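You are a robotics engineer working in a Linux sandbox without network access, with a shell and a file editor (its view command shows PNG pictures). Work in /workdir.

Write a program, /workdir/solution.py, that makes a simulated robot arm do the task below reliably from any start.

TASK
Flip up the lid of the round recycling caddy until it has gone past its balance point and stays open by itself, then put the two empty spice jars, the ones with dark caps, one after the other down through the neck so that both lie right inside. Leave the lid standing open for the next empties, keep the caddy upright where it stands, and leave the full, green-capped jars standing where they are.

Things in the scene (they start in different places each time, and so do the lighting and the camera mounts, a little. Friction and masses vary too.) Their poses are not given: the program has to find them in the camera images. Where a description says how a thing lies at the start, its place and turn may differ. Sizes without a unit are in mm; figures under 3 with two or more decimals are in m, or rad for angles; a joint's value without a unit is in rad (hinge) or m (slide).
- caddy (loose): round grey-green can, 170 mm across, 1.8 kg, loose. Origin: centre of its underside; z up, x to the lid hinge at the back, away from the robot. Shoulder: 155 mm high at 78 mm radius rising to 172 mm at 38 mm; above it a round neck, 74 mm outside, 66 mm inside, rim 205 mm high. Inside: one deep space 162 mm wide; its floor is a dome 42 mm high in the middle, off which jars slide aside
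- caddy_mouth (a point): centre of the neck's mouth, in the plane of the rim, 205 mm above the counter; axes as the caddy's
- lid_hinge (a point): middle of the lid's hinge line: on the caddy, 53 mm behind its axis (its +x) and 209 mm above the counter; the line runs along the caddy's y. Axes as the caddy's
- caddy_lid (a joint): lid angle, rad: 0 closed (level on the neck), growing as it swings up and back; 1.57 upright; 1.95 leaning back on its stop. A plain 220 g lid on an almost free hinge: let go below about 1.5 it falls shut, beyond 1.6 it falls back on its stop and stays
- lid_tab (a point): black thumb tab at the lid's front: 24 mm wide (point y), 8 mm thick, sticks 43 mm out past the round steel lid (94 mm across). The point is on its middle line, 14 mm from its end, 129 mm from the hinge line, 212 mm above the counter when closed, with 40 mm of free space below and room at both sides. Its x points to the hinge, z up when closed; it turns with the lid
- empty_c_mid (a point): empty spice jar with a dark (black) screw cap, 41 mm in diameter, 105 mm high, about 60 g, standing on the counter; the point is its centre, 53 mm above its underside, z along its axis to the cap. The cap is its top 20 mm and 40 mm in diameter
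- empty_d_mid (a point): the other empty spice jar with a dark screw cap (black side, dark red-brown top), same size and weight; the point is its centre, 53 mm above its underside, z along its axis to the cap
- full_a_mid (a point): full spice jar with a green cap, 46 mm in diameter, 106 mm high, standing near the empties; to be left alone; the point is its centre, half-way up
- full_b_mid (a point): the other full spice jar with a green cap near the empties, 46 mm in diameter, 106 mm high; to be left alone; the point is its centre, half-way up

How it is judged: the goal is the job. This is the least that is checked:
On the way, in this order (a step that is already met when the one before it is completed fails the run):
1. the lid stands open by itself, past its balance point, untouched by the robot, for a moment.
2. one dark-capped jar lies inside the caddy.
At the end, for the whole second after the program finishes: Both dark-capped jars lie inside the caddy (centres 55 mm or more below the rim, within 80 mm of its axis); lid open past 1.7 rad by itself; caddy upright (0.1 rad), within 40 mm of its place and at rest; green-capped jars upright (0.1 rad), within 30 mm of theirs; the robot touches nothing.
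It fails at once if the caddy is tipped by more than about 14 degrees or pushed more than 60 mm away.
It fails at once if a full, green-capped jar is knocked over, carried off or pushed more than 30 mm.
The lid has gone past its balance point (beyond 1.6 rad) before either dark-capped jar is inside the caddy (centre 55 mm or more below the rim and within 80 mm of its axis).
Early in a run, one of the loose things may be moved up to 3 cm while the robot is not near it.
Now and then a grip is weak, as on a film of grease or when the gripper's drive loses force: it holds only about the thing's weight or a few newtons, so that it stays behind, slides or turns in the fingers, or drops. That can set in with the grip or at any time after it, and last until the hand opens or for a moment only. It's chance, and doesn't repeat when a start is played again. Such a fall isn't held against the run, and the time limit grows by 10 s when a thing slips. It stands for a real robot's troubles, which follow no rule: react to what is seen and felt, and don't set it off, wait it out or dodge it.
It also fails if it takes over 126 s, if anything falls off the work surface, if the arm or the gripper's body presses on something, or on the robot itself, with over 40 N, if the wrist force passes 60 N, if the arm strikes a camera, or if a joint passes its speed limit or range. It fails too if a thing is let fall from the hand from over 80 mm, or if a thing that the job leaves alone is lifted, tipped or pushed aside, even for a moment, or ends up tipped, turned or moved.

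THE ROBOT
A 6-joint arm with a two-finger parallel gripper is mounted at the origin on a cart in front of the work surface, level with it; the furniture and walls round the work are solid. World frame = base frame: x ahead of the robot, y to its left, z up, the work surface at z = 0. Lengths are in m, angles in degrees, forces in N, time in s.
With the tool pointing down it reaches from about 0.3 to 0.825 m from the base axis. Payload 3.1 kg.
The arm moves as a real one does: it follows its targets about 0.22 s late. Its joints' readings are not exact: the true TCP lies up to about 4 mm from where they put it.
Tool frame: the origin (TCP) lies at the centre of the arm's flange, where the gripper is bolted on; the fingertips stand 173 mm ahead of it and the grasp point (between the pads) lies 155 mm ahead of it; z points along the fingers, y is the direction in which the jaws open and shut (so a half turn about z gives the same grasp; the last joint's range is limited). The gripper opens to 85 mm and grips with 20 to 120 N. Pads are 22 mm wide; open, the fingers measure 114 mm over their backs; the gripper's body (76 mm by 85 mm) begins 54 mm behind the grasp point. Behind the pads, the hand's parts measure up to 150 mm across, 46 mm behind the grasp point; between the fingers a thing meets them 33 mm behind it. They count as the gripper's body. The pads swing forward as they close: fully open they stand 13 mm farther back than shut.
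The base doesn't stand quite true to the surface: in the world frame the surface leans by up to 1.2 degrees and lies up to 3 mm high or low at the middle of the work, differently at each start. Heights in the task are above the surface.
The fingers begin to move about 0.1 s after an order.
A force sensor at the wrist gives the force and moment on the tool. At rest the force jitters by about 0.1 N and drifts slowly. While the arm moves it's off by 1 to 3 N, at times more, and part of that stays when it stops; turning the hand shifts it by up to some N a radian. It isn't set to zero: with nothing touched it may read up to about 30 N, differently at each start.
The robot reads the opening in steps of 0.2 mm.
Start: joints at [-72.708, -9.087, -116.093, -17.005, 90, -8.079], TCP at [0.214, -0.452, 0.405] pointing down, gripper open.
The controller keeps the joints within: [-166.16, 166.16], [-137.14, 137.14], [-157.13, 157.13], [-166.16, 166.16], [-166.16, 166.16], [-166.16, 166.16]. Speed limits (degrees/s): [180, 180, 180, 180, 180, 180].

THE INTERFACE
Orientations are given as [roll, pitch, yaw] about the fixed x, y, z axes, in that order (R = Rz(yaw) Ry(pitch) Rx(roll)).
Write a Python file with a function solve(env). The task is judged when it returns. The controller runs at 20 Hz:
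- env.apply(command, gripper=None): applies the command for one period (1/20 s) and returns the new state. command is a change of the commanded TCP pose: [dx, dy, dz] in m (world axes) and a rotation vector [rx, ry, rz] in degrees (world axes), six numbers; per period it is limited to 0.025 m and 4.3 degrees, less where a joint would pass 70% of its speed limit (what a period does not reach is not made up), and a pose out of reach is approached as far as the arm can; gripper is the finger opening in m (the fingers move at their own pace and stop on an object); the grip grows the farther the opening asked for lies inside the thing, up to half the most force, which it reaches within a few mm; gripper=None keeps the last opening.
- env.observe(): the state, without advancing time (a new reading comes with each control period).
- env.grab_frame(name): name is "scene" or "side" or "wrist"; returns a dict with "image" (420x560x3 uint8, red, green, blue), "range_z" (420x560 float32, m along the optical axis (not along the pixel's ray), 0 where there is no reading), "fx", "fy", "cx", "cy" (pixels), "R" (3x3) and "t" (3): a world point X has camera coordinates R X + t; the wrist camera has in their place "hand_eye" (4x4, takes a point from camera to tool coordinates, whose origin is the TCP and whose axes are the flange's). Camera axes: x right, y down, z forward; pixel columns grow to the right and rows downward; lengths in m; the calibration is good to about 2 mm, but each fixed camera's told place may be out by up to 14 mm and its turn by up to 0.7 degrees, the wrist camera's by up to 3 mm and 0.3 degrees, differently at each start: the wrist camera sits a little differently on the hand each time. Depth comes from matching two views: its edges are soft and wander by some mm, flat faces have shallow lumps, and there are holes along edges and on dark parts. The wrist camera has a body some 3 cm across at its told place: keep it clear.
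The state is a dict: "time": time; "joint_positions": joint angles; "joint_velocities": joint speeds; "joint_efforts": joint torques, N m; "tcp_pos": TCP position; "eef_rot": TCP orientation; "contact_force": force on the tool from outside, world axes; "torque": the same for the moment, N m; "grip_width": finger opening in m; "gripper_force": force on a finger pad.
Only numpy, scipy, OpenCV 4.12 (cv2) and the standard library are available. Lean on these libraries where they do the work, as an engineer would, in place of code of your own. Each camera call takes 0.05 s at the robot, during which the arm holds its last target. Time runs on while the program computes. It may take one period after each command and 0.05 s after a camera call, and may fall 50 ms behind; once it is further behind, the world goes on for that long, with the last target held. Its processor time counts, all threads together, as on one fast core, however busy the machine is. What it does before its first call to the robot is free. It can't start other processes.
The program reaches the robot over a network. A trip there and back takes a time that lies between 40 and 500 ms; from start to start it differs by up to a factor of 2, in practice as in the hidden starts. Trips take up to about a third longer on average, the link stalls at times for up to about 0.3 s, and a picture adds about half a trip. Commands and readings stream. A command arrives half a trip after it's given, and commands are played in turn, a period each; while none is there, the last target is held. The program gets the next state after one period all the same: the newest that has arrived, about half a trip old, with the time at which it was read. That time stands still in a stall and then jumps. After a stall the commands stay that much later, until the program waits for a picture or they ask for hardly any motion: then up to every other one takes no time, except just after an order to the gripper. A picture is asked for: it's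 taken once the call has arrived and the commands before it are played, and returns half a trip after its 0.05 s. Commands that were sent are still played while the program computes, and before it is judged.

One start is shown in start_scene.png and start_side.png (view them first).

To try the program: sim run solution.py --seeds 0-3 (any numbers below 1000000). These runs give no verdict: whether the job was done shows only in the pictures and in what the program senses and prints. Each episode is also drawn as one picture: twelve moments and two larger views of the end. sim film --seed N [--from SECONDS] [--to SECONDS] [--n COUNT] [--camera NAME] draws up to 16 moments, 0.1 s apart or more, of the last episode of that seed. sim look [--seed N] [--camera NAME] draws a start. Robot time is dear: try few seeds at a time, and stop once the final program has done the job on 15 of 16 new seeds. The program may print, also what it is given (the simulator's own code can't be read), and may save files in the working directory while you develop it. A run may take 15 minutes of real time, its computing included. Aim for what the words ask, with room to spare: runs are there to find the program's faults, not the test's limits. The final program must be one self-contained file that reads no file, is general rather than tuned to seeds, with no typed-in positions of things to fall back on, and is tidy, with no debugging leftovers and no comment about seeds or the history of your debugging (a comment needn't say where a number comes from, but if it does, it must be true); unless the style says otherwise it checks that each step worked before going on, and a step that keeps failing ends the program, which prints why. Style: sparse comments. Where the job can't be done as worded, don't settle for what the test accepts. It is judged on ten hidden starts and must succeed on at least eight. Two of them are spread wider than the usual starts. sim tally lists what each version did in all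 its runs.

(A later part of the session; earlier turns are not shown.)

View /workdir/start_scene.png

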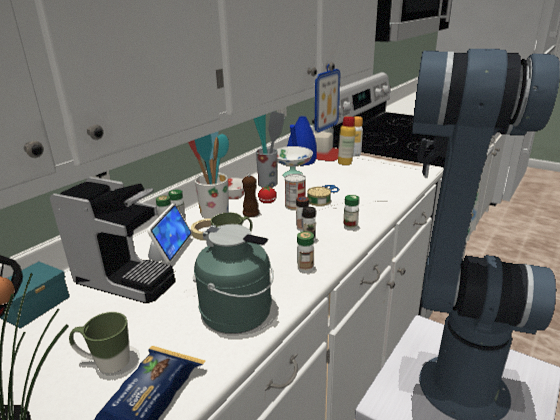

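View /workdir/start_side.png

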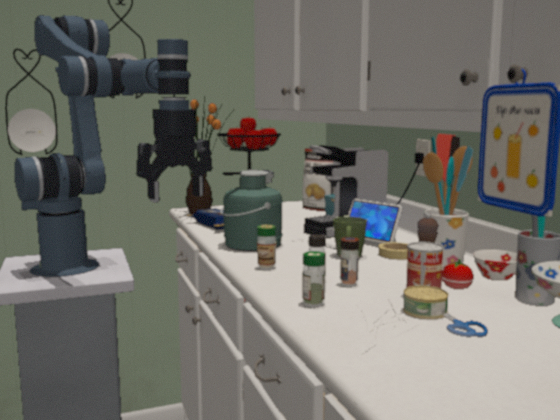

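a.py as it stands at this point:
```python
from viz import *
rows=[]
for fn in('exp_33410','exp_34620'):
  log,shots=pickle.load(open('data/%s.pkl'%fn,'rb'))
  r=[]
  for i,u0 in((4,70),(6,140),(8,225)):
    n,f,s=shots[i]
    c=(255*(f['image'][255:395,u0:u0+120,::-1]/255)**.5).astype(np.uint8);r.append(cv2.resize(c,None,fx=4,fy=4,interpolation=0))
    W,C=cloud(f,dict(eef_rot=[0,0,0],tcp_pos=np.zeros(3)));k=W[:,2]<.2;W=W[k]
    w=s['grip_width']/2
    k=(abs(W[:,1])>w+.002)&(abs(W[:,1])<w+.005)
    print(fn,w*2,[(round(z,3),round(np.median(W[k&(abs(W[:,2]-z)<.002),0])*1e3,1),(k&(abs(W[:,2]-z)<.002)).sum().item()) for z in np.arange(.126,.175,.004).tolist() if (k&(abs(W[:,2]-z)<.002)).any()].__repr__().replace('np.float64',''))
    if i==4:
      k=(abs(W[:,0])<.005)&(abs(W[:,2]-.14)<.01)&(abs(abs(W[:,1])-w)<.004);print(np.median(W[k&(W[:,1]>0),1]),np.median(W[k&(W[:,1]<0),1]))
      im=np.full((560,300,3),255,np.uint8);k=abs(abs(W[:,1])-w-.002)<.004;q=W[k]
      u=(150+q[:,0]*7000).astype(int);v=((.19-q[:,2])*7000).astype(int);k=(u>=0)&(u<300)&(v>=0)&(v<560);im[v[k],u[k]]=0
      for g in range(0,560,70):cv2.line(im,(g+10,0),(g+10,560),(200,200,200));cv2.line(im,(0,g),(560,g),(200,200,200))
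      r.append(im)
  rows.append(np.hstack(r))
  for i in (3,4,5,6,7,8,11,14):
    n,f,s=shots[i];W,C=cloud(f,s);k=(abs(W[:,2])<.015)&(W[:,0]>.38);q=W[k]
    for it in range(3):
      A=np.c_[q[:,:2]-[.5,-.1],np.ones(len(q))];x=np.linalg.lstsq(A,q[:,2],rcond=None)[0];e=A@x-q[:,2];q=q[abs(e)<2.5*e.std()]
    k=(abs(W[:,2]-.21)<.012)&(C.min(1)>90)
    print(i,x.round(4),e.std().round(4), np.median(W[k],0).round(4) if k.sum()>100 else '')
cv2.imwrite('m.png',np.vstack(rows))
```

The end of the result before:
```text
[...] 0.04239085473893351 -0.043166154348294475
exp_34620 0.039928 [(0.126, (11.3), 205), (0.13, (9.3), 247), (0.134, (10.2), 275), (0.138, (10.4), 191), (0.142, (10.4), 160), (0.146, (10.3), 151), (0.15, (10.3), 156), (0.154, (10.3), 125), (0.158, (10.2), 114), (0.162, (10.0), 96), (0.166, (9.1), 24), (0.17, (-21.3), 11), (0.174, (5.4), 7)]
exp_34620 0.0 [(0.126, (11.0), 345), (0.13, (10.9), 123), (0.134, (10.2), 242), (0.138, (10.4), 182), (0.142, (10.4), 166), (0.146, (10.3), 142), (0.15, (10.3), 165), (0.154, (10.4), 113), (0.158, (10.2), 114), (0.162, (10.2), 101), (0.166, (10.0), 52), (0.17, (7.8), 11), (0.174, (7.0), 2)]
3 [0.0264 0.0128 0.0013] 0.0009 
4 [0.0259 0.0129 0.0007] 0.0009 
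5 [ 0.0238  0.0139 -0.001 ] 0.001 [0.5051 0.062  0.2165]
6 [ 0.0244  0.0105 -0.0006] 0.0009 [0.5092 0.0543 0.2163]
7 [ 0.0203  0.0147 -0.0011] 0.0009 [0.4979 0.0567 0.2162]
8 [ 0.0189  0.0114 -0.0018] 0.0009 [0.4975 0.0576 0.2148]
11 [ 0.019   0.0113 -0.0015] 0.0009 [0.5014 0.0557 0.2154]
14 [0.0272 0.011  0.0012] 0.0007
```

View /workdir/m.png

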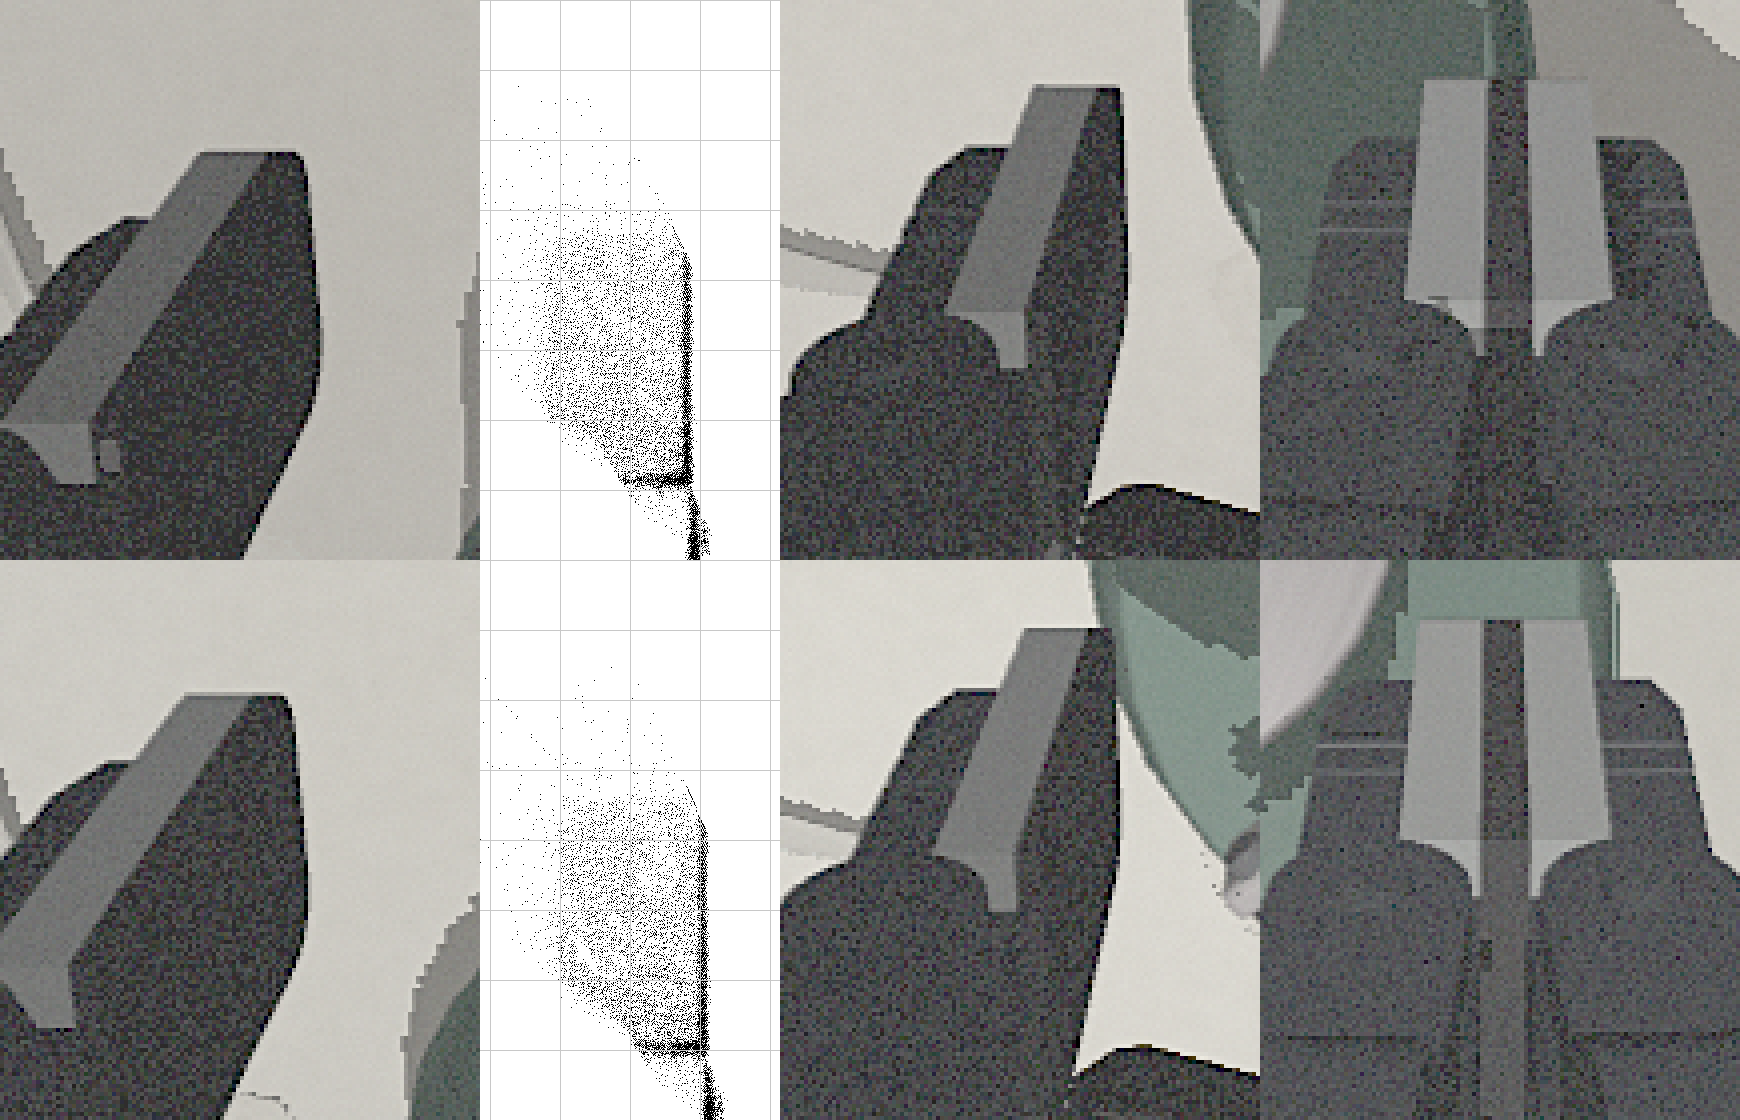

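```bash
cd /workdir; cat > solution.py <<'E'
"""Flip the caddy's lid open and put the two dark-capped jars in.

Positions are in metres in the counter frame (the world frame levelled onto the
measured work surface); angles are in degrees.
"""
from collections import namedtuple
from itertools import product

import cv2
import numpy as np
from scipy.optimize import least_squares
from scipy.spatial import cKDTree
from scipy.spatial.transform import Rotation

PERIOD = 0.05
TIME_LIMIT = 126.0

# Arm geometry, fitted to joint and TCP readings.
SHOULDER_Z, SIDE_OFFSET, UPPER_ARM, FOREARM, WRIST_LINK, FLANGE = 0.2342, 0.0703, 0.338, 0.3563, 0.2076, 0.0591
JOINT_RANGE = np.array([160, 130, 150, 160, 160, 160])

OPEN, STRADDLE, SQUEEZE, RELEASE = 0.085, 0.062, 0.028, 0.052
PAD_SIDE_X, PAD_HEEL_Z = 0.0102, 0.1210  # faces of the open pads as the wrist camera sees them
TIP_Z = 0.173

CADDY_R, NECK_R, BORE_R, RIM_Z = 0.085, 0.037, 0.033, 0.205
LID_R, LID_TOP_Z, HINGE_X, HINGE_Z, TAB_END, LID_STOP = 0.047, 0.2145, 0.053, 0.209, 0.143, 112.0
JAR_R, JAR_H = 0.0205, 0.105

GRIP_DEPTH = 0.011
RIM_GAP = 0.002
TRAVEL_Z = 0.55
SURVEY_YAW = -90.0
UP = np.array([0.0, 0.0, 1.0])

Cloud = namedtuple("Cloud", "points colours")
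Jar = namedtuple("Jar", "xy top green")
LyingJar = namedtuple("LyingJar", "centre axis")


class Failure(Exception):
    """A step keeps failing: the program ends."""


class Blocked(Exception):
    """The hand met something."""


class Slipped(Exception):
    """The jar is no longer held properly."""


def heading(angle):
    return np.array([np.cos(np.radians(angle)), np.sin(np.radians(angle)), 0.0])


def at_height(xy, z):
    return np.array([xy[0], xy[1], z])


def distance_xy(points, xy):
    return np.linalg.norm(np.asarray(points)[..., :2] - np.asarray(xy)[:2], axis=-1)


# ---------------------------------------------------------------- poses and the robot's shape
# A pose is [x, y, z, lean_x, lean_y, yaw]: the TCP, where the hand leans from upright, and its turn.

def make_pose(position, yaw, lean=(0.0, 0.0)):
    return np.r_[position, lean[:2], yaw]


def orientation(pose):
    lean = np.stack([-pose[..., 4], pose[..., 3], 0 * pose[..., 3]], axis=-1)
    upright = np.stack([0 * pose[..., 5] + 180, 0 * pose[..., 5], pose[..., 5]], axis=-1)
    return Rotation.from_rotvec(lean, degrees=True) * Rotation.from_euler("xyz", upright, degrees=True)


def pose_placing(tool_point, target, yaw, lean=(0.0, 0.0)):
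    pose = make_pose(target, yaw, lean)
    pose[:3] -= orientation(pose).apply(tool_point)
    return pose


def raised(pose, height):
    return pose + np.r_[0, 0, height, 0, 0, 0]


def fingertip(opening):
    """Point between the fingertips, which swing back as the hand opens."""
    return np.array([0.0, 0.0, TIP_Z - 0.013 * (opening / OPEN) ** 2.3])


def joint_angles(poses):
    """Inverse kinematics, elbow up; NaN out of reach."""
    poses = np.atleast_2d(poses)
    turn = orientation(poses)
    wrist = poses[:, :3] - turn.apply([0, 0, FLANGE])
    with np.errstate(invalid="ignore"):
        reach = np.sqrt(wrist[:, 0] ** 2 + wrist[:, 1] ** 2 - SIDE_OFFSET ** 2)
        q1 = np.arctan2(wrist[:, 1], wrist[:, 0]) - np.arctan2(SIDE_OFFSET, reach)
        local = Rotation.from_rotvec(np.outer(-q1, UP)) * turn * Rotation.from_euler("x", np.pi)
        pitch, roll, spin = local.as_euler("YXZ").T
        r = reach - WRIST_LINK * np.cos(pitch)
        z = wrist[:, 2] + WRIST_LINK * np.sin(pitch) - SHOULDER_Z
        bend = np.arccos((r ** 2 + z ** 2 - UPPER_ARM ** 2 - FOREARM ** 2) / (2 * UPPER_ARM * FOREARM))
    q2 = np.arctan2(r, z) - np.arctan2(FOREARM * np.sin(bend), UPPER_ARM + FOREARM * np.cos(bend))
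    q = np.degrees(np.c_[q1, q2, -bend, pitch + np.pi / 2 - q2 - bend, np.pi / 2 + roll, -spin])
    q[:, 5] += 360 * np.round((q[:, 0] - poses[:, 5] - q[:, 5]) / 360)
    return q


def reachable(poses):
    return bool(np.all(np.abs(joint_angles(poses)) < JOINT_RANGE))


def hand_spheres(opening):
    """Rows of x, y, z, radius that cover the fingers, hand, camera and wrist."""
    tip, pad = fingertip(opening)[2], opening / 2
    spheres = [(0, 0, z, 0.046) for z in np.arange(-0.10, 0.08, 0.025)]
    spheres += [(0.072, 0, 0.029, 0.025), (0.05, 0, 0.015, 0.025)]
    for side in (-1, 1):
        spheres += [(x, side * (pad + 0.007), tip - back, 0.008)
                    for x in (-0.004, 0.004) for back in (0.007, 0.017, 0.027, 0.037)]
        spheres += [(0, side * (pad + 0.016), tip - 0.048, 0.016),
                    (0, side * (0.038 + 0.5 * pad), 0.108, 0.018),
                    (0, side * 0.045, 0.085, 0.022), (0, side * 0.02, 0.1, 0.022)]
    return np.array(spheres)


class Obstacles:
    def __init__(self, points, cabinet):
        self.tree = cKDTree(points)
        self.cabinet = cabinet

    def clearance(self, poses, opening):
        spheres = hand_spheres(opening)
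        poses = np.atleast_2d(poses)
        centres = spheres[:, :3] @ orientation(poses).as_matrix().transpose(0, 2, 1) + poses[:, None, :3]
        front, underside = self.cabinet
        to_cabinet = np.hypot(np.maximum(front - centres[..., 0], 0), np.maximum(underside - centres[..., 2], 0))
        to_things = self.tree.query(centres, distance_upper_bound=0.09)[0]
        return np.min(np.minimum(to_things, to_cabinet) - spheres[:, 3])


class Caddy:
    def __init__(self, centre, yaw, lift):
        self.origin = at_height(centre, lift)
        self.yaw = yaw

    def point(self, x, y, z):
        return self.origin + np.multiply.outer(x, heading(self.yaw)) \
            + np.multiply.outer(y, heading(self.yaw + 90)) + np.multiply.outer(z, UP)

    def lid_point(self, radius, y, angle):
        angle = np.radians(angle)
        return self.point(HINGE_X - radius * np.cos(angle), y, HINGE_Z + radius * np.sin(angle))

    def lid_surface(self, angle):
        radius, y = np.mgrid[0:TAB_END + 0.004:0.006, -0.048:0.049:0.006].reshape(2, -1)
        solid = (np.hypot(radius - HINGE_X, y) <= LID_R + 0.002) | (np.abs(y) < 0.013)
        return self.lid_point(radius[solid], y[solid], angle)

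    def body_surface(self):
        z, around = np.mgrid[0:RIM_Z + 0.001:0.005, 0:2 * np.pi:0.1].reshape(2, -1)
        radius = np.interp(z, [0.145, 0.155, 0.172], [CADDY_R, 0.078, NECK_R])
        return self.point(radius * np.cos(around), radius * np.sin(around), z)


# ---------------------------------------------------------------- perception

def camera_cloud(frame):
    """Points in the camera's frame, without the smeared ones along depth edges."""
    depth = frame["range_z"]
    kernel = np.ones((3, 3), np.uint8)
    spread = cv2.dilate(depth, kernel) - cv2.erode(np.where(depth > 0, depth, np.float32(9)), kernel)
    v, u = np.nonzero((depth > 0) & (spread < 0.004 + 0.025 * depth))
    rays = np.c_[(u - frame["cx"]) / frame["fx"], (v - frame["cy"]) / frame["fy"], np.ones(len(u))]
    return Cloud(rays * depth[v, u, None], frame["image"][v, u])


def thinned(points, cell=0.005):
    keys = np.round(points / cell).astype(np.int64) @ [1 << 32, 1 << 16, 1]
    _, first, count = np.unique(keys, return_index=True, return_counts=True)
    return points[first[count > 2]]


def fit_plane(points):
    """Coefficients of z = a x + b y + c, ignoring outliers."""
    rows = np.c_[points[:, :2], np.ones(len(points))]
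    error = points[:, 2] - np.median(points[:, 2])
    for _ in range(5):
        keep = np.abs(error) <= 3.5 * np.median(np.abs(error))
        plane = np.linalg.lstsq(rows[keep], points[keep, 2], rcond=None)[0]
        error = points[:, 2] - rows @ plane
    return plane


def blobs(points, cell=0.002, bridge=3):
    """Indices of the groups that the points form seen from above, largest first."""
    if len(points) == 0:
        return []
    cells = ((points[:, :2] - points[:, :2].min(0)) / cell).astype(int)
    grid = np.zeros(cells.max(0) + 1, np.uint8)
    grid[tuple(cells.T)] = 1
    count, labels = cv2.connectedComponents(cv2.dilate(grid, np.ones((bridge, bridge), np.uint8)))
    labels = labels[tuple(cells.T)]
    large = np.nonzero(np.bincount(labels) >= 60)[0]
    return sorted((np.nonzero(labels == i)[0] for i in large), key=len, reverse=True)


def outline(points):
    """Centre and equivalent radius of the points' convex outline seen from above."""
    moments = cv2.moments(cv2.convexHull(np.float32(points[:, :2] * 1000)))
    area = max(moments["m00"], 1e-6)
    return np.array([moments["m10"], moments["m01"]]) / area / 1000, np.sqrt(area / np.pi) / 1000


def fit_circle(points, guess, radius):
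    return least_squares(lambda c: distance_xy(points, c) - radius, guess, loss="cauchy", f_scale=0.0015).x


def outermost(points, centre, sectors=72):
    """The farthest point from the centre in each direction."""
    points = points[np.argsort(-distance_xy(points, centre))]
    angle = np.arctan2(points[:, 1] - centre[1], points[:, 0] - centre[0])
    return points[np.unique(np.floor(angle / (2 * np.pi) * sectors), return_index=True)[1]]


def camera_offset(points):
    """Correction to the wrist camera's told place, from the open pads in tool coordinates."""
    x, y, z = points[points[:, 2] < 0.16].T
    along_pad = (z > 0.13) & (z < 0.15)
    inner = along_pad & (np.abs(x) < 0.005) & (np.abs(np.abs(y) - OPEN / 2) < 0.005)
    if min(np.sum(inner & (y > 0)), np.sum(inner & (y < 0))) < 30:
        return np.zeros(3)
    middle = (np.median(y[inner & (y > 0)]) + np.median(y[inner & (y < 0)])) / 2
    on_edge = np.abs(np.abs(y - middle) - OPEN / 2 - 0.0035) < 0.0015
    side = np.median(x[on_edge & along_pad])
    heel = np.median(z[on_edge & (np.abs(x - side + 0.004) < 0.002) & (np.abs(z - PAD_HEEL_Z) < 0.008)])
    return np.clip(np.nan_to_num([PAD_SIDE_X - side, -middle, PAD_HEEL_Z - heel]), -0.004, 0.004)


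def find_cabinet(points):
    """x of the wall cabinets' knobs and z of their underside."""
    ahead = points[(points[:, 0] > 0.5) & (np.abs(points[:, 1]) < 0.35)]
    door = np.median(ahead[(ahead[:, 2] > 0.45) & (ahead[:, 2] < 0.65), 0])
    face = ahead[(np.abs(ahead[:, 0] - door) < 0.03) & (ahead[:, 2] > 0.3)]
    return door - 0.025, np.percentile(face[:, 2], 0.5) - 0.01


def locate_caddy(points, cabinet_front):
    """Rough place of the caddy: the lid-high patch with the most shoulder round it."""
    points = points[(points[:, 0] > 0.3) & (points[:, 0] < cabinet_front) & (np.abs(points[:, 1]) < 0.6)]
    high = points[np.abs(points[:, 2] - LID_TOP_Z) < 0.03]
    shoulder = points[np.abs(points[:, 2] - 0.155) < 0.025]
    centres = [np.median(high[blob, :2], axis=0) for blob in blobs(high, 0.005)]
    if not centres:
        raise Failure("the caddy is not in view")
    return max(centres, key=lambda c: np.sum(np.abs(distance_xy(shoulder, c) - 0.07) < 0.02))


def find_closed_caddy(points, near):
    top = points[(np.abs(points[:, 2] - LID_TOP_Z) < 0.008) & (distance_xy(points, near) < 0.15)]
    groups = blobs(top, bridge=5)
    if not groups or len(groups[0]) < 3000:
        return None
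    top = top[groups[0]]
    centre = np.median(top[:, :2], axis=0)
    for _ in range(2):
        centre = fit_circle(outermost(top, centre), centre, LID_R - 0.001)
    radius = distance_xy(top, centre)
    tab = top[(radius > 0.068) & (radius < 0.095)]
    if len(tab) < 60:
        return None
    back = centre - outline(tab)[0]
    lift = np.median(top[radius < 0.03, 2]) - LID_TOP_Z
    return Caddy(centre, np.degrees(np.arctan2(back[1], back[0])), lift)


def find_open_caddy(points, known):
    """The caddy placed by its rim, if the mouth is clear of the lid."""
    level = points[np.abs(points[:, 2] - known.origin[2] - RIM_Z) < 0.005]
    centre = known.origin[:2]
    for window in (0.065, 0.048):
        rim = level[distance_xy(level, centre) < window]
        if len(rim) < 150:
            return None
        centre = fit_circle(rim[::len(rim) // 400 + 1], centre, (NECK_R + BORE_R) / 2)
    on_ring = np.abs(distance_xy(rim, centre) - (NECK_R + BORE_R) / 2) < 0.003
    if on_ring.mean() < 0.5 or len(outermost(rim[on_ring], centre)) < 40:
        return None
    return Caddy(centre, known.yaw, np.median(rim[on_ring, 2]) - RIM_Z)


def lid_angle(points, caddy):
    offset = points - caddy.lid_point(0.0, 0.0, 0.0)
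    back, across, up = offset @ heading(caddy.yaw), offset @ heading(caddy.yaw + 90), offset[:, 2]
    lid = (up > 0.04) & (np.hypot(back, up) < TAB_END + 0.005) & (np.abs(across) < LID_R)
    return np.degrees(np.median(np.arctan2(up[lid], -back[lid]))) if lid.sum() > 100 else 0.0


def pile_height(points, caddy):
    """Height of whatever lies under the mouth."""
    inside = points[distance_xy(points, caddy.origin) < BORE_R - 0.007, 2]
    return np.sort(inside)[-60] - caddy.origin[2] if len(inside) > 60 else 0.0


def standing_jars(cloud):
    band = np.abs(cloud.points[:, 2] - JAR_H) < 0.011
    points, colours = cloud.points[band], cloud.colours[band].astype(float)
    jars = []
    for blob in blobs(points):
        top = np.percentile(points[blob, 2], 60)
        cap = blob[np.abs(points[blob, 2] - top) < 0.004]
        if len(cap) < 60 or abs(top - JAR_H) > 0.006:
            continue
        centre, radius = outline(points[cap])
        from_centre = distance_xy(points[cap], centre)
        if 0.016 < radius < 0.027 and from_centre.max() < 1.35 * radius and np.mean(from_centre < radius / 2) > 0.08:
            red, green, blue = colours[cap].T
            is_green = np.mean(green > 1.25 * np.maximum(red, blue) + 8) > 0.12
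            jars.append(Jar(centre, np.median(points[cap, 2]), is_green))
    return jars


def lying_jars(points):
    ridge = points[(points[:, 2] > 0.029) & (points[:, 2] < 0.048)]
    tall = thinned(points[(points[:, 2] > 0.055) & (points[:, 2] < 0.115)])
    if len(tall):
        ridge = ridge[cKDTree(tall[:, :2]).query(ridge[:, :2], distance_upper_bound=0.008)[0] > 1]
    jars = []
    for blob in blobs(ridge):
        centre, size, angle = cv2.minAreaRect(np.float32(ridge[blob, :2] * 1000))
        top = np.percentile(ridge[blob, 2], 90)
        if 85 < max(size) < 118 and 24 < min(size) < 48 and abs(top - 2 * JAR_R) < 0.005:
            jars.append(LyingJar(at_height(np.array(centre) / 1000, top - JAR_R), angle + 90 * (size[1] > size[0])))
    return jars


def held_jar(points):
    """Top centre and downward axis of the jar between the fingers, in tool coordinates."""
    x, y, z = points.T
    between = (np.abs(x) < 0.035) & (np.abs(y) < 0.016) & (z > 0.135) & (z < TIP_Z + 0.005)
    if np.sum(between & (np.abs(x) < 0.012)) < 300:
        return None
    a, b, c = fit_plane(points[between & (np.abs(x) < 0.012)])
    cap = between & (np.abs(z - a * x - b * y - c) < 0.002) & (np.abs(y) < 0.008)
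    middle = np.mean(np.percentile(x[cap], [1, 99]))
    return np.array([middle, 0.0, a * middle + c]), np.array([-a, 0.0, 1.0]) / np.hypot(a, 1)


# ---------------------------------------------------------------- the robot

class Robot:
    def __init__(self, env):
        self.env = env
        self.level = Rotation.identity()
        self.counter_z = 0.0
        self.camera_shift = np.zeros(3)
        self.opening = OPEN
        self.holding = False
        self.state = env.apply(np.zeros(6), OPEN)
        self.pose = make_pose(np.zeros(3), self.state["eef_rot"][2])
        self.adopt_reading()

    def reading(self):
        position = self.level.inv().apply(self.state["tcp_pos"] - self.counter_z * UP)
        return position, self.level.inv() * Rotation.from_euler("xyz", self.state["eef_rot"], degrees=True)

    def measured_pose(self):
        position, turn = self.reading()
        swing = Rotation.align_vectors([turn.apply(-UP)], [UP])[0]
        lean = swing.as_rotvec(degrees=True)
        yaw = (swing.inv() * turn).as_euler("xyz", degrees=True)[2]
        return make_pose(position, yaw + 360 * round((self.pose[5] - yaw) / 360), (lean[1], -lean[0]))

    def adopt_reading(self):
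        self.pose = self.measured_pose()

    def set_counter(self, plane):
        self.level = Rotation.align_vectors([[-plane[0], -plane[1], 1.0]], [UP])[0]
        self.counter_z = plane[2]
        self.adopt_reading()

    def step(self, pose):
        shift = self.level.apply(pose[:3] - self.pose[:3])
        turn = self.level.apply((orientation(pose) * orientation(self.pose).inv()).as_rotvec(degrees=True))
        self.state = self.env.apply(np.r_[shift, turn], self.opening)
        self.pose = pose
        if self.holding and self.state["grip_width"] < 2 * JAR_R - 0.006:
            self.holding = False
            raise Slipped("the jar left the fingers")

    def wait(self, seconds):
        for _ in range(round(seconds / PERIOD)):
            self.step(self.pose)

    def move(self, *waypoints, speed=0.3, force_limit=None):
        """Go through the waypoints without stopping; with a force limit, wait for arrival too."""
        corners = np.array([self.pose, *waypoints])
        path = np.vstack([np.linspace(a, b, 8, endpoint=False) for a, b in zip(corners, corners[1:])] + [corners[-1]])
        joints = joint_angles(path)
        if not np.all(np.abs(joints) < JOINT_RANGE + 4):
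            raise Failure("a pose is out of the arm's reach")
        steps = np.diff(path, axis=0)
        durations = np.max([np.linalg.norm(steps[:, :3], axis=1) / speed, np.linalg.norm(steps[:, 3:], axis=1) / 72,
                            np.abs(np.diff(joints, axis=0)).max(1) / 95], axis=0) + 1e-6
        times = np.r_[0, np.cumsum(durations)]
        ticks = np.linspace(0, times[-1], int(times[-1] / PERIOD) + 2)
        smoothing = np.hanning(10)[1:-1]
        poses = np.transpose([np.convolve(np.pad(np.interp(ticks, times, column), len(smoothing) - 1, "edge"),
                                          smoothing / smoothing.sum(), "valid") for column in path.T])
        rest_force = self.state["contact_force"]

        def advance(pose):
            self.step(pose)
            if force_limit and np.linalg.norm(self.state["contact_force"] - rest_force) > force_limit:
                self.back_off(poses)
                raise Blocked("the hand met something")

        for pose in poses[1:]:
            advance(pose)
        for _ in range(40 if force_limit else 0):
            advance(self.pose)
            if self.arrived():
                break

    def back_off(self, poses):
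        """Retrace the path to a little before where the contact was felt."""
        sent = np.argmin(np.linalg.norm(poses - self.pose, axis=1))
        felt = np.argmin(np.linalg.norm(poses[:sent + 1, :3] - self.reading()[0], axis=1))
        for index in range(sent - 1, max(felt - 8, 0) - 1, -1):
            self.step(poses[index])

    def arrived(self):
        error = self.measured_pose() - self.pose
        return np.linalg.norm(error[:3]) < 0.0007 and np.linalg.norm(error[3:]) < 0.2

    def set_opening(self, opening):
        """Order the fingers and wait until they have stopped."""
        self.opening = opening
        for _ in range(60):
            self.step(self.pose)
            gripping = opening < self.state["grip_width"] and self.state["gripper_force"] > 15
            if gripping or abs(self.state["grip_width"] - opening) < 0.002:
                break

    def fixed_view(self, name):
        frame = self.env.grab_frame(name)
        return (camera_cloud(frame).points - frame["t"]) @ frame["R"]

    def hand_view(self):
        """What the wrist camera sees once the arm is still, in tool coordinates."""
        for _ in range(4):
            self.wait(0.35)
            frame = self.env.grab_frame("wrist")
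            self.state = self.env.observe()
            if np.abs(self.state["joint_velocities"]).max() < 0.7:
                break
        points, colours = camera_cloud(frame)
        return Cloud(points @ frame["hand_eye"][:3, :3].T + frame["hand_eye"][:3, 3] + self.camera_shift, colours)

    def in_counter_frame(self, view):
        position, turn = self.reading()
        beyond_hand = view.points[:, 2] > fingertip(self.opening)[2] + 0.008
        return Cloud(view.points[beyond_hand] @ turn.as_matrix().T + position, view.colours[beyond_hand])

    def look(self):
        return self.in_counter_frame(self.hand_view())


# ---------------------------------------------------------------- the job

class Job:
    def __init__(self, env):
        self.robot = Robot(env)
        scene = self.robot.fixed_view("scene")
        self.cabinet = find_cabinet(scene)
        self.caddy = Caddy(locate_caddy(scene, self.cabinet[0]), 0.0, 0.0)
        self.start_y = self.robot.pose[1]
        self.jars = []
        self.fallen = []
        self.clutter = np.empty((0, 3))
        self.pile = 0.0
        self.slips = 0

    def run(self):
        self.calibrate()
        self.survey(self.survey_spots())
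        self.open_lid()
        for count in (1, 2):
            self.attempt("putting jar %d in" % count, self.put_jar_in, 5)
            print("jar %d is in the caddy" % count)

    def attempt(self, what, action, tries):
        for _ in range(tries):
            try:
                return action()
            except (Blocked, Slipped) as trouble:
                print("%s: %s" % (what, trouble))
                self.slips += isinstance(trouble, Slipped)
                if self.robot.state["time"] > TIME_LIMIT + 10 * self.slips:
                    raise Failure("%s: out of time" % what)
        raise Failure("%s keeps failing" % what)

    def travel(self, pose):
        """Move the empty hand over everything, the open lid included."""
        here = self.robot.pose
        self.robot.move(raised(here, max(TRAVEL_Z - here[2], 0)), raised(pose, max(TRAVEL_Z - pose[2], 0)), pose)

    def view_pose(self, xy, yaw=SURVEY_YAW, z=TRAVEL_Z, ahead=0.0):
        position = at_height(xy, z) - ahead * heading(yaw)
        position[0] = min(position[0], self.cabinet[0] - 0.11)
        return make_pose(position, yaw)

    def obstacles(self, points, lid=LID_STOP):
        return Obstacles(np.vstack([points, self.caddy.body_surface(), self.caddy.lid_surface(lid)]), self.cabinet)

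    # ------------------------------------------------------------ finding things

    def survey_spots(self):
        """Places along the counter from the arm's start to the caddy."""
        x, y = self.caddy.origin[:2]
        return [(x + 0.02, along) for along in np.linspace(self.start_y + 0.07, y - 0.06, 4)[:-1]]

    def calibrate(self):
        robot = self.robot
        robot.wait(0.3)
        robot.camera_shift = camera_offset(robot.hand_view().points)
        robot.adopt_reading()
        self.travel(self.view_pose(self.survey_spots()[0]))
        points = robot.look().points
        robot.set_counter(fit_plane(points[np.abs(points[:, 2]) < 0.02][::10]))

    def survey(self, spots):
        self.jars, self.fallen, self.clutter = [], [], np.empty((0, 3))
        for spot in spots:
            self.travel(self.view_pose(spot))
            self.note(self.robot.look())

    def note(self, cloud):
        """Add what a view shows to what is known; the newer sighting of a jar counts."""
        x, _, z = cloud.points.T
        keep = (x < self.cabinet[0] + 0.04) & (z > 0.012) & (distance_xy(cloud.points, self.caddy.origin) > CADDY_R)
        things = Cloud(cloud.points[keep], cloud.colours[keep])
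        seen = standing_jars(things)
        self.jars = seen + [old for old in self.jars if all(
            new.green != old.green or distance_xy(old.xy, new.xy) > 0.038 for new in seen)]
        self.fallen += lying_jars(things.points)
        self.clutter = np.vstack([self.clutter, thinned(things.points)])
        return seen

    def empties(self):
        return [jar for jar in self.jars if not jar.green]

    # ------------------------------------------------------------ the lid

    def open_lid(self):
        self.attempt("opening the lid", self.flip_lid, 3)
        print("the lid stands open")

    def flip_lid(self):
        robot = self.robot
        robot.opening = OPEN
        for yaw in (SURVEY_YAW, SURVEY_YAW + 45, 0.0):
            self.travel(self.view_pose(self.caddy.origin, yaw, ahead=0.045))
            cloud = robot.look()
            caddy = find_closed_caddy(cloud.points, self.caddy.origin)
            if caddy:
                break
        else:
            raise Failure("cannot make out the closed lid and its tab")
        self.caddy = caddy
        self.note(cloud)

        robot.opening = 0.0
        robot.move(self.view_pose(caddy.point(-0.02, 0.0, 0.0), caddy.yaw, 0.5, ahead=0.05))
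        self.caddy = find_closed_caddy(robot.look().points, caddy.origin) or caddy
        above, beside, swing, away = self.plan_flip()
        robot.move(above)
        try:
            robot.move(beside, swing[0], speed=0.08, force_limit=12)
            robot.move(*swing[1:], speed=0.08, force_limit=15)
        except Blocked:
            robot.move(robot.pose + np.r_[-0.05 * heading(self.caddy.yaw), 0, 0, 0], speed=0.06)
            raise
        robot.move(away)
        robot.opening = OPEN
        if not self.inspect_caddy():
            raise Blocked("the lid did not stay open")

    def plan_flip(self):
        """The shut fingers reach under the tab from one side, lift it and straighten as the lid rises."""
        caddy, tip, plans = self.caddy, fingertip(0.0), []
        clutter = self.clutter[distance_xy(self.clutter, caddy.origin) > CADDY_R + 0.02]
        obstacles = Obstacles(clutter, self.cabinet)
        for side, skew in product((1, -1), (0, -10, 10, -20, 20)):
            def finger_at(angle, y):
                upright = np.clip((angle - 20) / 65, 0, 1)
                lean = 50 * (1 - upright) * heading(caddy.yaw + side * 90 + skew) - 14 * upright * heading(caddy.yaw)
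                return pose_placing(tip, caddy.lid_point(0.124, side * y, angle), caddy.yaw + skew * (1 - upright), lean)

            beside = finger_at(-14, 0.035)
            swing = [finger_at(angle, 0.002) for angle in np.linspace(-14, 97, 16)]
            above = raised(beside, 0.075)
            away = swing[-1] + np.r_[-0.04 * heading(caddy.yaw) + 0.02 * UP, 0, 0, 0]
            poses = [above, beside, *swing, away]
            if reachable(poses):
                room = min(obstacles.clearance(poses, 0.0), 0.035)
                fold = max(np.abs(joint_angles(poses)[:, 2]).max() - 135, 0)
                plans.append((room - 0.0005 * abs(skew) - 0.0005 * fold, (above, beside, swing, away)))
        if not plans:
            raise Failure("the tab is out of reach")
        return max(plans, key=lambda plan: plan[0])[1]

    def inspect_caddy(self):
        """Look down the neck; true if the mouth is free and the lid leans back."""
        robot = self.robot
        for turn in (-35, 35):
            pose = self.view_pose(self.caddy.origin, self.caddy.yaw + turn, 0.51, ahead=0.05)
            if distance_xy(robot.pose, pose) < 0.15:
                robot.move(pose)
            else:
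                self.travel(pose)
            points = robot.look().points
            caddy = find_open_caddy(points, self.caddy)
            if caddy and lid_angle(points, caddy) > 100:
                self.caddy, self.pile = caddy, pile_height(points, caddy)
                return True
        return False

    # ------------------------------------------------------------ the jars

    def put_jar_in(self):
        robot = self.robot
        jar = self.next_jar()
        try:
            self.pick(jar)
            self.insert(jar)
        except (Blocked, Slipped):
            if robot.holding:
                self.put_back(jar)
            robot.opening = STRADDLE
            robot.wait(0.5)
            self.jars = []
            raise
        if not self.inspect_caddy():
            raise Failure("the lid no longer stands open")
        if self.pile > 0.16:
            raise Failure("the jar stands in the neck")

    def next_jar(self):
        self.robot.opening = OPEN
        if not self.empties():
            self.survey(self.survey_spots()[::-1])
        if not self.empties():
            raise Failure("no dark-capped jar is in sight")
        return min(self.empties(), key=lambda jar: distance_xy(jar.xy, self.caddy.origin))

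    def sight(self, jar):
        seen = [new for new in self.note(self.robot.look()) if not new.green and distance_xy(new.xy, jar.xy) < 0.045]
        if not seen:
            raise Blocked("the jar is not where it was")
        return min(seen, key=lambda new: distance_xy(new.xy, jar.xy))

    def grasp_pose(self, jar, yaw):
        return pose_placing(fingertip(2 * JAR_R), at_height(jar.xy, jar.top - GRIP_DEPTH), yaw)

    def choose_grasp_yaw(self, jar):
        obstacles = self.obstacles(self.clutter[distance_xy(self.clutter, jar.xy) > JAR_R + 0.008])
        options = []
        for yaw in range(-180, 61, 10):
            column = [raised(self.grasp_pose(jar, yaw), h) for h in (0.0, 0.05, 0.1, 0.15, 0.2, 0.25)]
            if reachable(column):
                room = obstacles.clearance(column, STRADDLE)
                options.append((min(room, 0.025) - 0.00005 * abs(yaw - SURVEY_YAW), yaw))
        if not options:
            raise Failure("a jar is out of reach")
        return max(options)[1]

    def pick(self, jar):
        robot = self.robot
        robot.opening = STRADDLE
        for _ in range(3):
            aimed = jar
            yaw = self.choose_grasp_yaw(aimed)
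            hover = raised(self.grasp_pose(aimed, yaw), 0.085)
            if distance_xy(robot.pose, hover) < 0.05:
                robot.move(hover)
            else:
                self.travel(hover)
            jar = self.sight(aimed)
            if distance_xy(jar.xy, aimed.xy) < 0.01 and abs(self.choose_grasp_yaw(jar) - yaw) <= 20:
                break
        self.grasp = self.grasp_pose(jar, yaw)
        robot.move(raised(self.grasp, 0.03), speed=0.15)
        robot.move(self.grasp, speed=0.05, force_limit=10)
        self.close_on_jar()
        self.jars = [other for other in self.jars if other is not jar]
        self.clutter = self.clutter[distance_xy(self.clutter, jar.xy) > JAR_R + 0.008]

    def close_on_jar(self):
        robot = self.robot
        robot.set_opening(SQUEEZE)
        robot.wait(0.15)
        if abs(robot.state["grip_width"] - 2 * JAR_R) > 0.005:
            raise Blocked("the fingers did not close on the jar")
        robot.holding = True

    def check_hold(self):
        """Where the jar's top and its underside are in the hand."""
        held = held_jar(self.robot.hand_view().points)
        if held is None or held[0][2] > fingertip(2 * JAR_R)[2] - 0.004 or abs(held[1][0]) > 0.12:
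            raise Slipped("the jar has shifted in the fingers")
        return held[0], held[0] + JAR_H * held[1]

    def put_back(self, jar):
        robot = self.robot
        robot.move(raised(robot.pose, self.carry[-1][2] - robot.pose[2]), *self.carry[::-1], raised(self.grasp, 0.03))
        robot.move(raised(self.grasp, 0.005), speed=0.03)
        robot.holding = False

    def carry_route(self, start, goal):
        """A waypoint that takes the hanging jar round the lid and not over the other jars."""
        lid = cKDTree(self.caddy.lid_surface(LID_STOP)[:, :2])
        vias = (start[:2] + goal[:2]) / 2 + np.mgrid[-0.16:0.161:0.02, -0.16:0.161:0.02].reshape(2, -1).T
        routes = np.concatenate([np.linspace(start[:2], vias, 15), np.linspace(vias, goal[:2], 15)])
        cost = distance_xy(vias, start) + distance_xy(vias, goal)
        cost += 100 * np.maximum(0.05 - lid.query(routes)[0].min(0), 0)
        cost += 100 * np.maximum(vias[:, 0] - max(start[0], goal[0], self.cabinet[0] - 0.11), 0)
        cost += 2 * np.maximum(min(start[0], goal[0]) - vias[:, 0], 0)
        for jar in self.jars:
            cost += 3 * np.maximum(0.065 - distance_xy(routes, jar.xy).min(0), 0)
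        return vias[np.argmin(cost)]

    def insert(self, jar):
        robot, caddy = self.robot, self.caddy
        tip = fingertip(2 * JAR_R)
        mouth = caddy.point(0.0, 0.0, RIM_Z + RIM_GAP)
        options = [pose_placing(tip, mouth, caddy.yaw + turn) for turn in (-35, 35, -145, 145)]
        release = min(filter(reachable, options), key=lambda pose: abs(pose[5] - self.grasp[5]))
        over = raised(release, JAR_H - GRIP_DEPTH + 0.025)
        lifted = raised(self.grasp, over[2] - self.grasp[2])
        via = make_pose(at_height(self.carry_route(lifted, over), over[2]), (lifted[5] + over[5]) / 2)
        self.carry = [lifted, via, over]

        robot.move(*self.carry, speed=0.2)
        top, underside = self.check_hold()
        release[:2] -= orientation(release).apply((top + underside) / 2)[:2]
        robot.move(raised(release, over[2] - release[2]), raised(release, 0.02), speed=0.08, force_limit=10)
        robot.move(release, speed=0.03, force_limit=10)
        robot.holding = False
        robot.set_opening(RELEASE)
        robot.wait(0.2)
        robot.move(raised(release, 0.06))
        robot.opening = OPEN


def solve(env):
    try:
        Job(env).run()
    except Failure as failure:
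        print("stopped:", failure)
E
cat > off.py <<'E'
import pickle,time
from solution import *
np.set_printoptions(precision=4,suppress=True)
for fn in('exp_33410','exp_34620'):
  log,shots=pickle.load(open('data/%s.pkl'%fn,'rb'))
  P=[];Q=[]
  for l in log[::40]:
    r=Robot.__new__(Robot);r.level=Rotation.identity();r.counter_z=0;r.state=l[0];r.pose=np.r_[0,0,0,0,0,-60.]
    P.append(r.measured_pose());Q.append(l[0]['joint_positions'])
  print('ik',abs(joint_angles(np.array(P))-Q).max(0))
  f=shots[0][1];S=(camera_cloud(f).points-f['t'])@f['R'];cab=find_cabinet(S);c=locate_caddy(S,cab[0]);print(cab,c)
  def tool(f):
    p,c=camera_cloud(f);return Cloud(p@f['hand_eye'][:3,:3].T+f['hand_eye'][:3,3],c)
  for i in(2,3,4,5):sh=camera_offset(tool(shots[i][1]).points);print(sh)
  for i in(3,4,5,7,8,11,14):
    t=time.time();n,f,s=shots[i];v=tool(f);r.state=s;r.opening=s['grip_width'];v=Cloud(v.points+sh,v.colours);cl=r.in_counter_frame(v)
    if i==3:p=cl.points;r.set_counter(fit_plane(p[np.abs(p[:,2])<.02][::10]));cl=r.in_counter_frame(v)
    k=find_closed_caddy(cl.points,c);print(i,k and(k.origin,k.yaw),[(j.xy,round(float(j.top),4),bool(j.green)) for j in standing_jars(cl)],lying_jars(cl.points),time.time()-t)
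j=Job.__new__(Job);j.cabinet=cab;j.clutter=np.array([[2,2,0.]])
for x in(.44,.5,.56):
  for yaw in(-55,-40,-20,0,20,40,55):
    j.caddy=Caddy((x,0.0),yaw,0)
    try:
      a,b,s,w=j.plan_flip();ps=[a,b,*s,w];print(x,yaw,b,joint_angles(ps)[:,2].min().round(),Obstacles(j.clutter,cab).clearance(ps,0).round(3),Obstacles(j.caddy.body_surface(),cab).clearance(ps,0).round(3))
    except Failure as e:print(x,yaw,e)
E
python3 off.py
```

```text
ik [0.0017 0.0155 0.024  0.0091 0.0011 0.0014]
(np.float64(0.6930726946165495), np.float64(0.33331210924342014)) [0.4874 0.0932]
[ 0.0021  0.     -0.0005]
[ 0.002  -0.     -0.0004]
[ 0.0021 -0.     -0.0004]
[ 0.0021 -0.     -0.0003]
3 None [(array([ 0.6573, -0.3809]), 0.1052, True), (array([ 0.4423, -0.1644]), 0.1054, True), (array([ 0.5501, -0.3173]), 0.1049, False), (array([ 0.6392, -0.2977]), 0.1051, False)] [] 0.0420231819152832
4 None [(array([ 0.6388, -0.2971]), 0.1045, False), (array([ 0.4422, -0.1643]), 0.1052, True), (array([ 0.5495, -0.3125]), 0.1045, False)] [] 0.02996349334716797
5 (array([ 0.5035,  0.0784, -0.0011]), np.float64(-38.407357365247705)) [] [LyingJar(centre=array([0.4939, 0.289 , 0.0244]), axis=4.014030933380127)] 0.0347752571105957
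7 (array([ 0.5027,  0.078 , -0.0014]), np.float64(-38.64938567502205)) [(array([ 0.4408, -0.1621]), 0.1041, True)] [] 0.03650546073913574
8 (array([ 0.5013,  0.0776, -0.0024]), np.float64(-38.75918333317294)) [(array([ 0.4417, -0.1629]), 0.1035, True)] [] 0.0350496768951416
11 (array([ 0.5015,  0.0777, -0.0019]), np.float64(-38.962824711607006)) [] [] 0.04104876518249512
14 None [(array([ 0.5504, -0.3176]), 0.1044, False)] [] 0.02413654327392578
ik [0.0017 0.0154 0.0237 0.0088 0.0011 0.0014]
(np.float64(0.6925764159854186), np.float64(0.3495088244522423)) [0.494  0.0781]
[-0.0001  0.0004  0.0009]
[-0.0002  0.0004  0.0009]
[-0.0002  0.0004  0.0009]
[-0.0002  0.0003  0.0008]
3 None [(array([ 0.6068, -0.3635]), 0.1058, True), (array([ 0.5766, -0.2011]), 0.1059, True), (array([ 0.5403, -0.3118]), 0.1056, False), (array([ 0.4751, -0.255 ]), 0.1054, False)] [] 0.03688836097717285
4 None [(array([ 0.5763, -0.2012]), 0.1053, True), (array([ 0.5205, -0.3084]), 0.1049, False), (array([ 0.4745, -0.2541]), 0.1049, False)] [] 0.02745199203491211
5 (array([ 0.5099,  0.0613, -0.0009]), np.float64(-22.24548952514807)) [] [LyingJar(centre=array([0.4944, 0.2922, 0.0252]), axis=2.2543280124664307)] 0.033659934997558594
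7 (array([ 0.5087,  0.0611, -0.001 ]), np.float64(-20.994856878576375)) [] [] 0.034425973892211914
8 (array([ 0.5072,  0.0607, -0.0021]), np.float64(-25.600864759244157)) [(array([ 0.5748, -0.2005]), 0.1025, True)] [] 0.03412175178527832
11 None [] [] 0.03563976287841797
14 None [(array([ 0.5206, -0.312 ]), 0.1059, False), (array([ 0.4741, -0.2558]), 0.1056, False)] [] 0.02612137794494629
0.44 -55 [  0.5386   0.1512   0.2902  40.9576  28.6788 -55.    ] -116.0 0.045 0.009
0.44 -40 [  0.4961   0.1716   0.2902  32.1394  38.3022 -40.    ] -117.0 0.101 0.009
0.44 -20 [  0.434    0.1804   0.2902  17.101   46.9846 -20.    ] -119.0 0.13 0.009
0.44 0 [  0.3727  -0.1675   0.2902   0.     -50.       0.    ] -126.0 0.124 0.009
0.44 20 [  0.434   -0.1804   0.2902  17.101  -46.9846  20.    ] -118.0 0.13 0.009
0.44 40 [  0.4961  -0.1716   0.2902  32.1394 -38.3022  40.    ] -116.0 0.101 0.009
0.44 55 [  0.5386  -0.1512   0.2902  40.9576 -28.6788  55.    ] -114.0 0.045 0.009
0.5 -55 [  0.5661   0.1838   0.2902  28.6788  40.9576 -35.    ] -108.0 0.037 0.011
0.5 -40 [  0.5561   0.1716   0.2902  32.1394  38.3022 -40.    ] -109.0 0.041 0.009
0.5 -20 [  0.494    0.1804   0.2902  17.101   46.9846 -20.    ] -111.0 0.07 0.009
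0.5 0 [ 0.4327  0.1675  0.2902  0.     50.      0.    ] -128.0 0.064 0.009
0.5 20 [  0.494   -0.1804   0.2902  17.101  -46.9846  20.    ] -110.0 0.07 0.009
0.5 40 [  0.5561  -0.1716   0.2902  32.1394 -38.3022  40.    ] -108.0 0.041 0.009
0.5 55 [  0.5661  -0.1838   0.2902  28.6788 -40.9576  35.    ] -106.0 0.037 0.01
0.56 -55 [  0.4167  -0.0735   0.2902 -28.6788 -40.9576 -35.    ] -146.0 0.048 0.007
0.56 -40 [  0.4007  -0.0851   0.2902 -32.1394 -38.3022 -40.    ] -149.0 0.03 0.009
0.56 -20 [  0.4394  -0.1344   0.2902 -17.101  -46.9846 -20.    ] -133.0 0.011 0.009
0.56 0 [ 0.4927  0.1675  0.2902  0.     50.      0.    ] -120.0 0.004 0.004
0.56 20 [  0.4394   0.1344   0.2902 -17.101   46.9846  20.    ] -137.0 0.011 0.009
0.56 40 [  0.4007   0.0851   0.2902 -32.1394  38.3022  40.    ] -145.0 0.03 0.009
0.56 55 [  0.3842   0.0409   0.2902 -40.9576  28.6788  55.    ] -147.0 0.048 0.009
```

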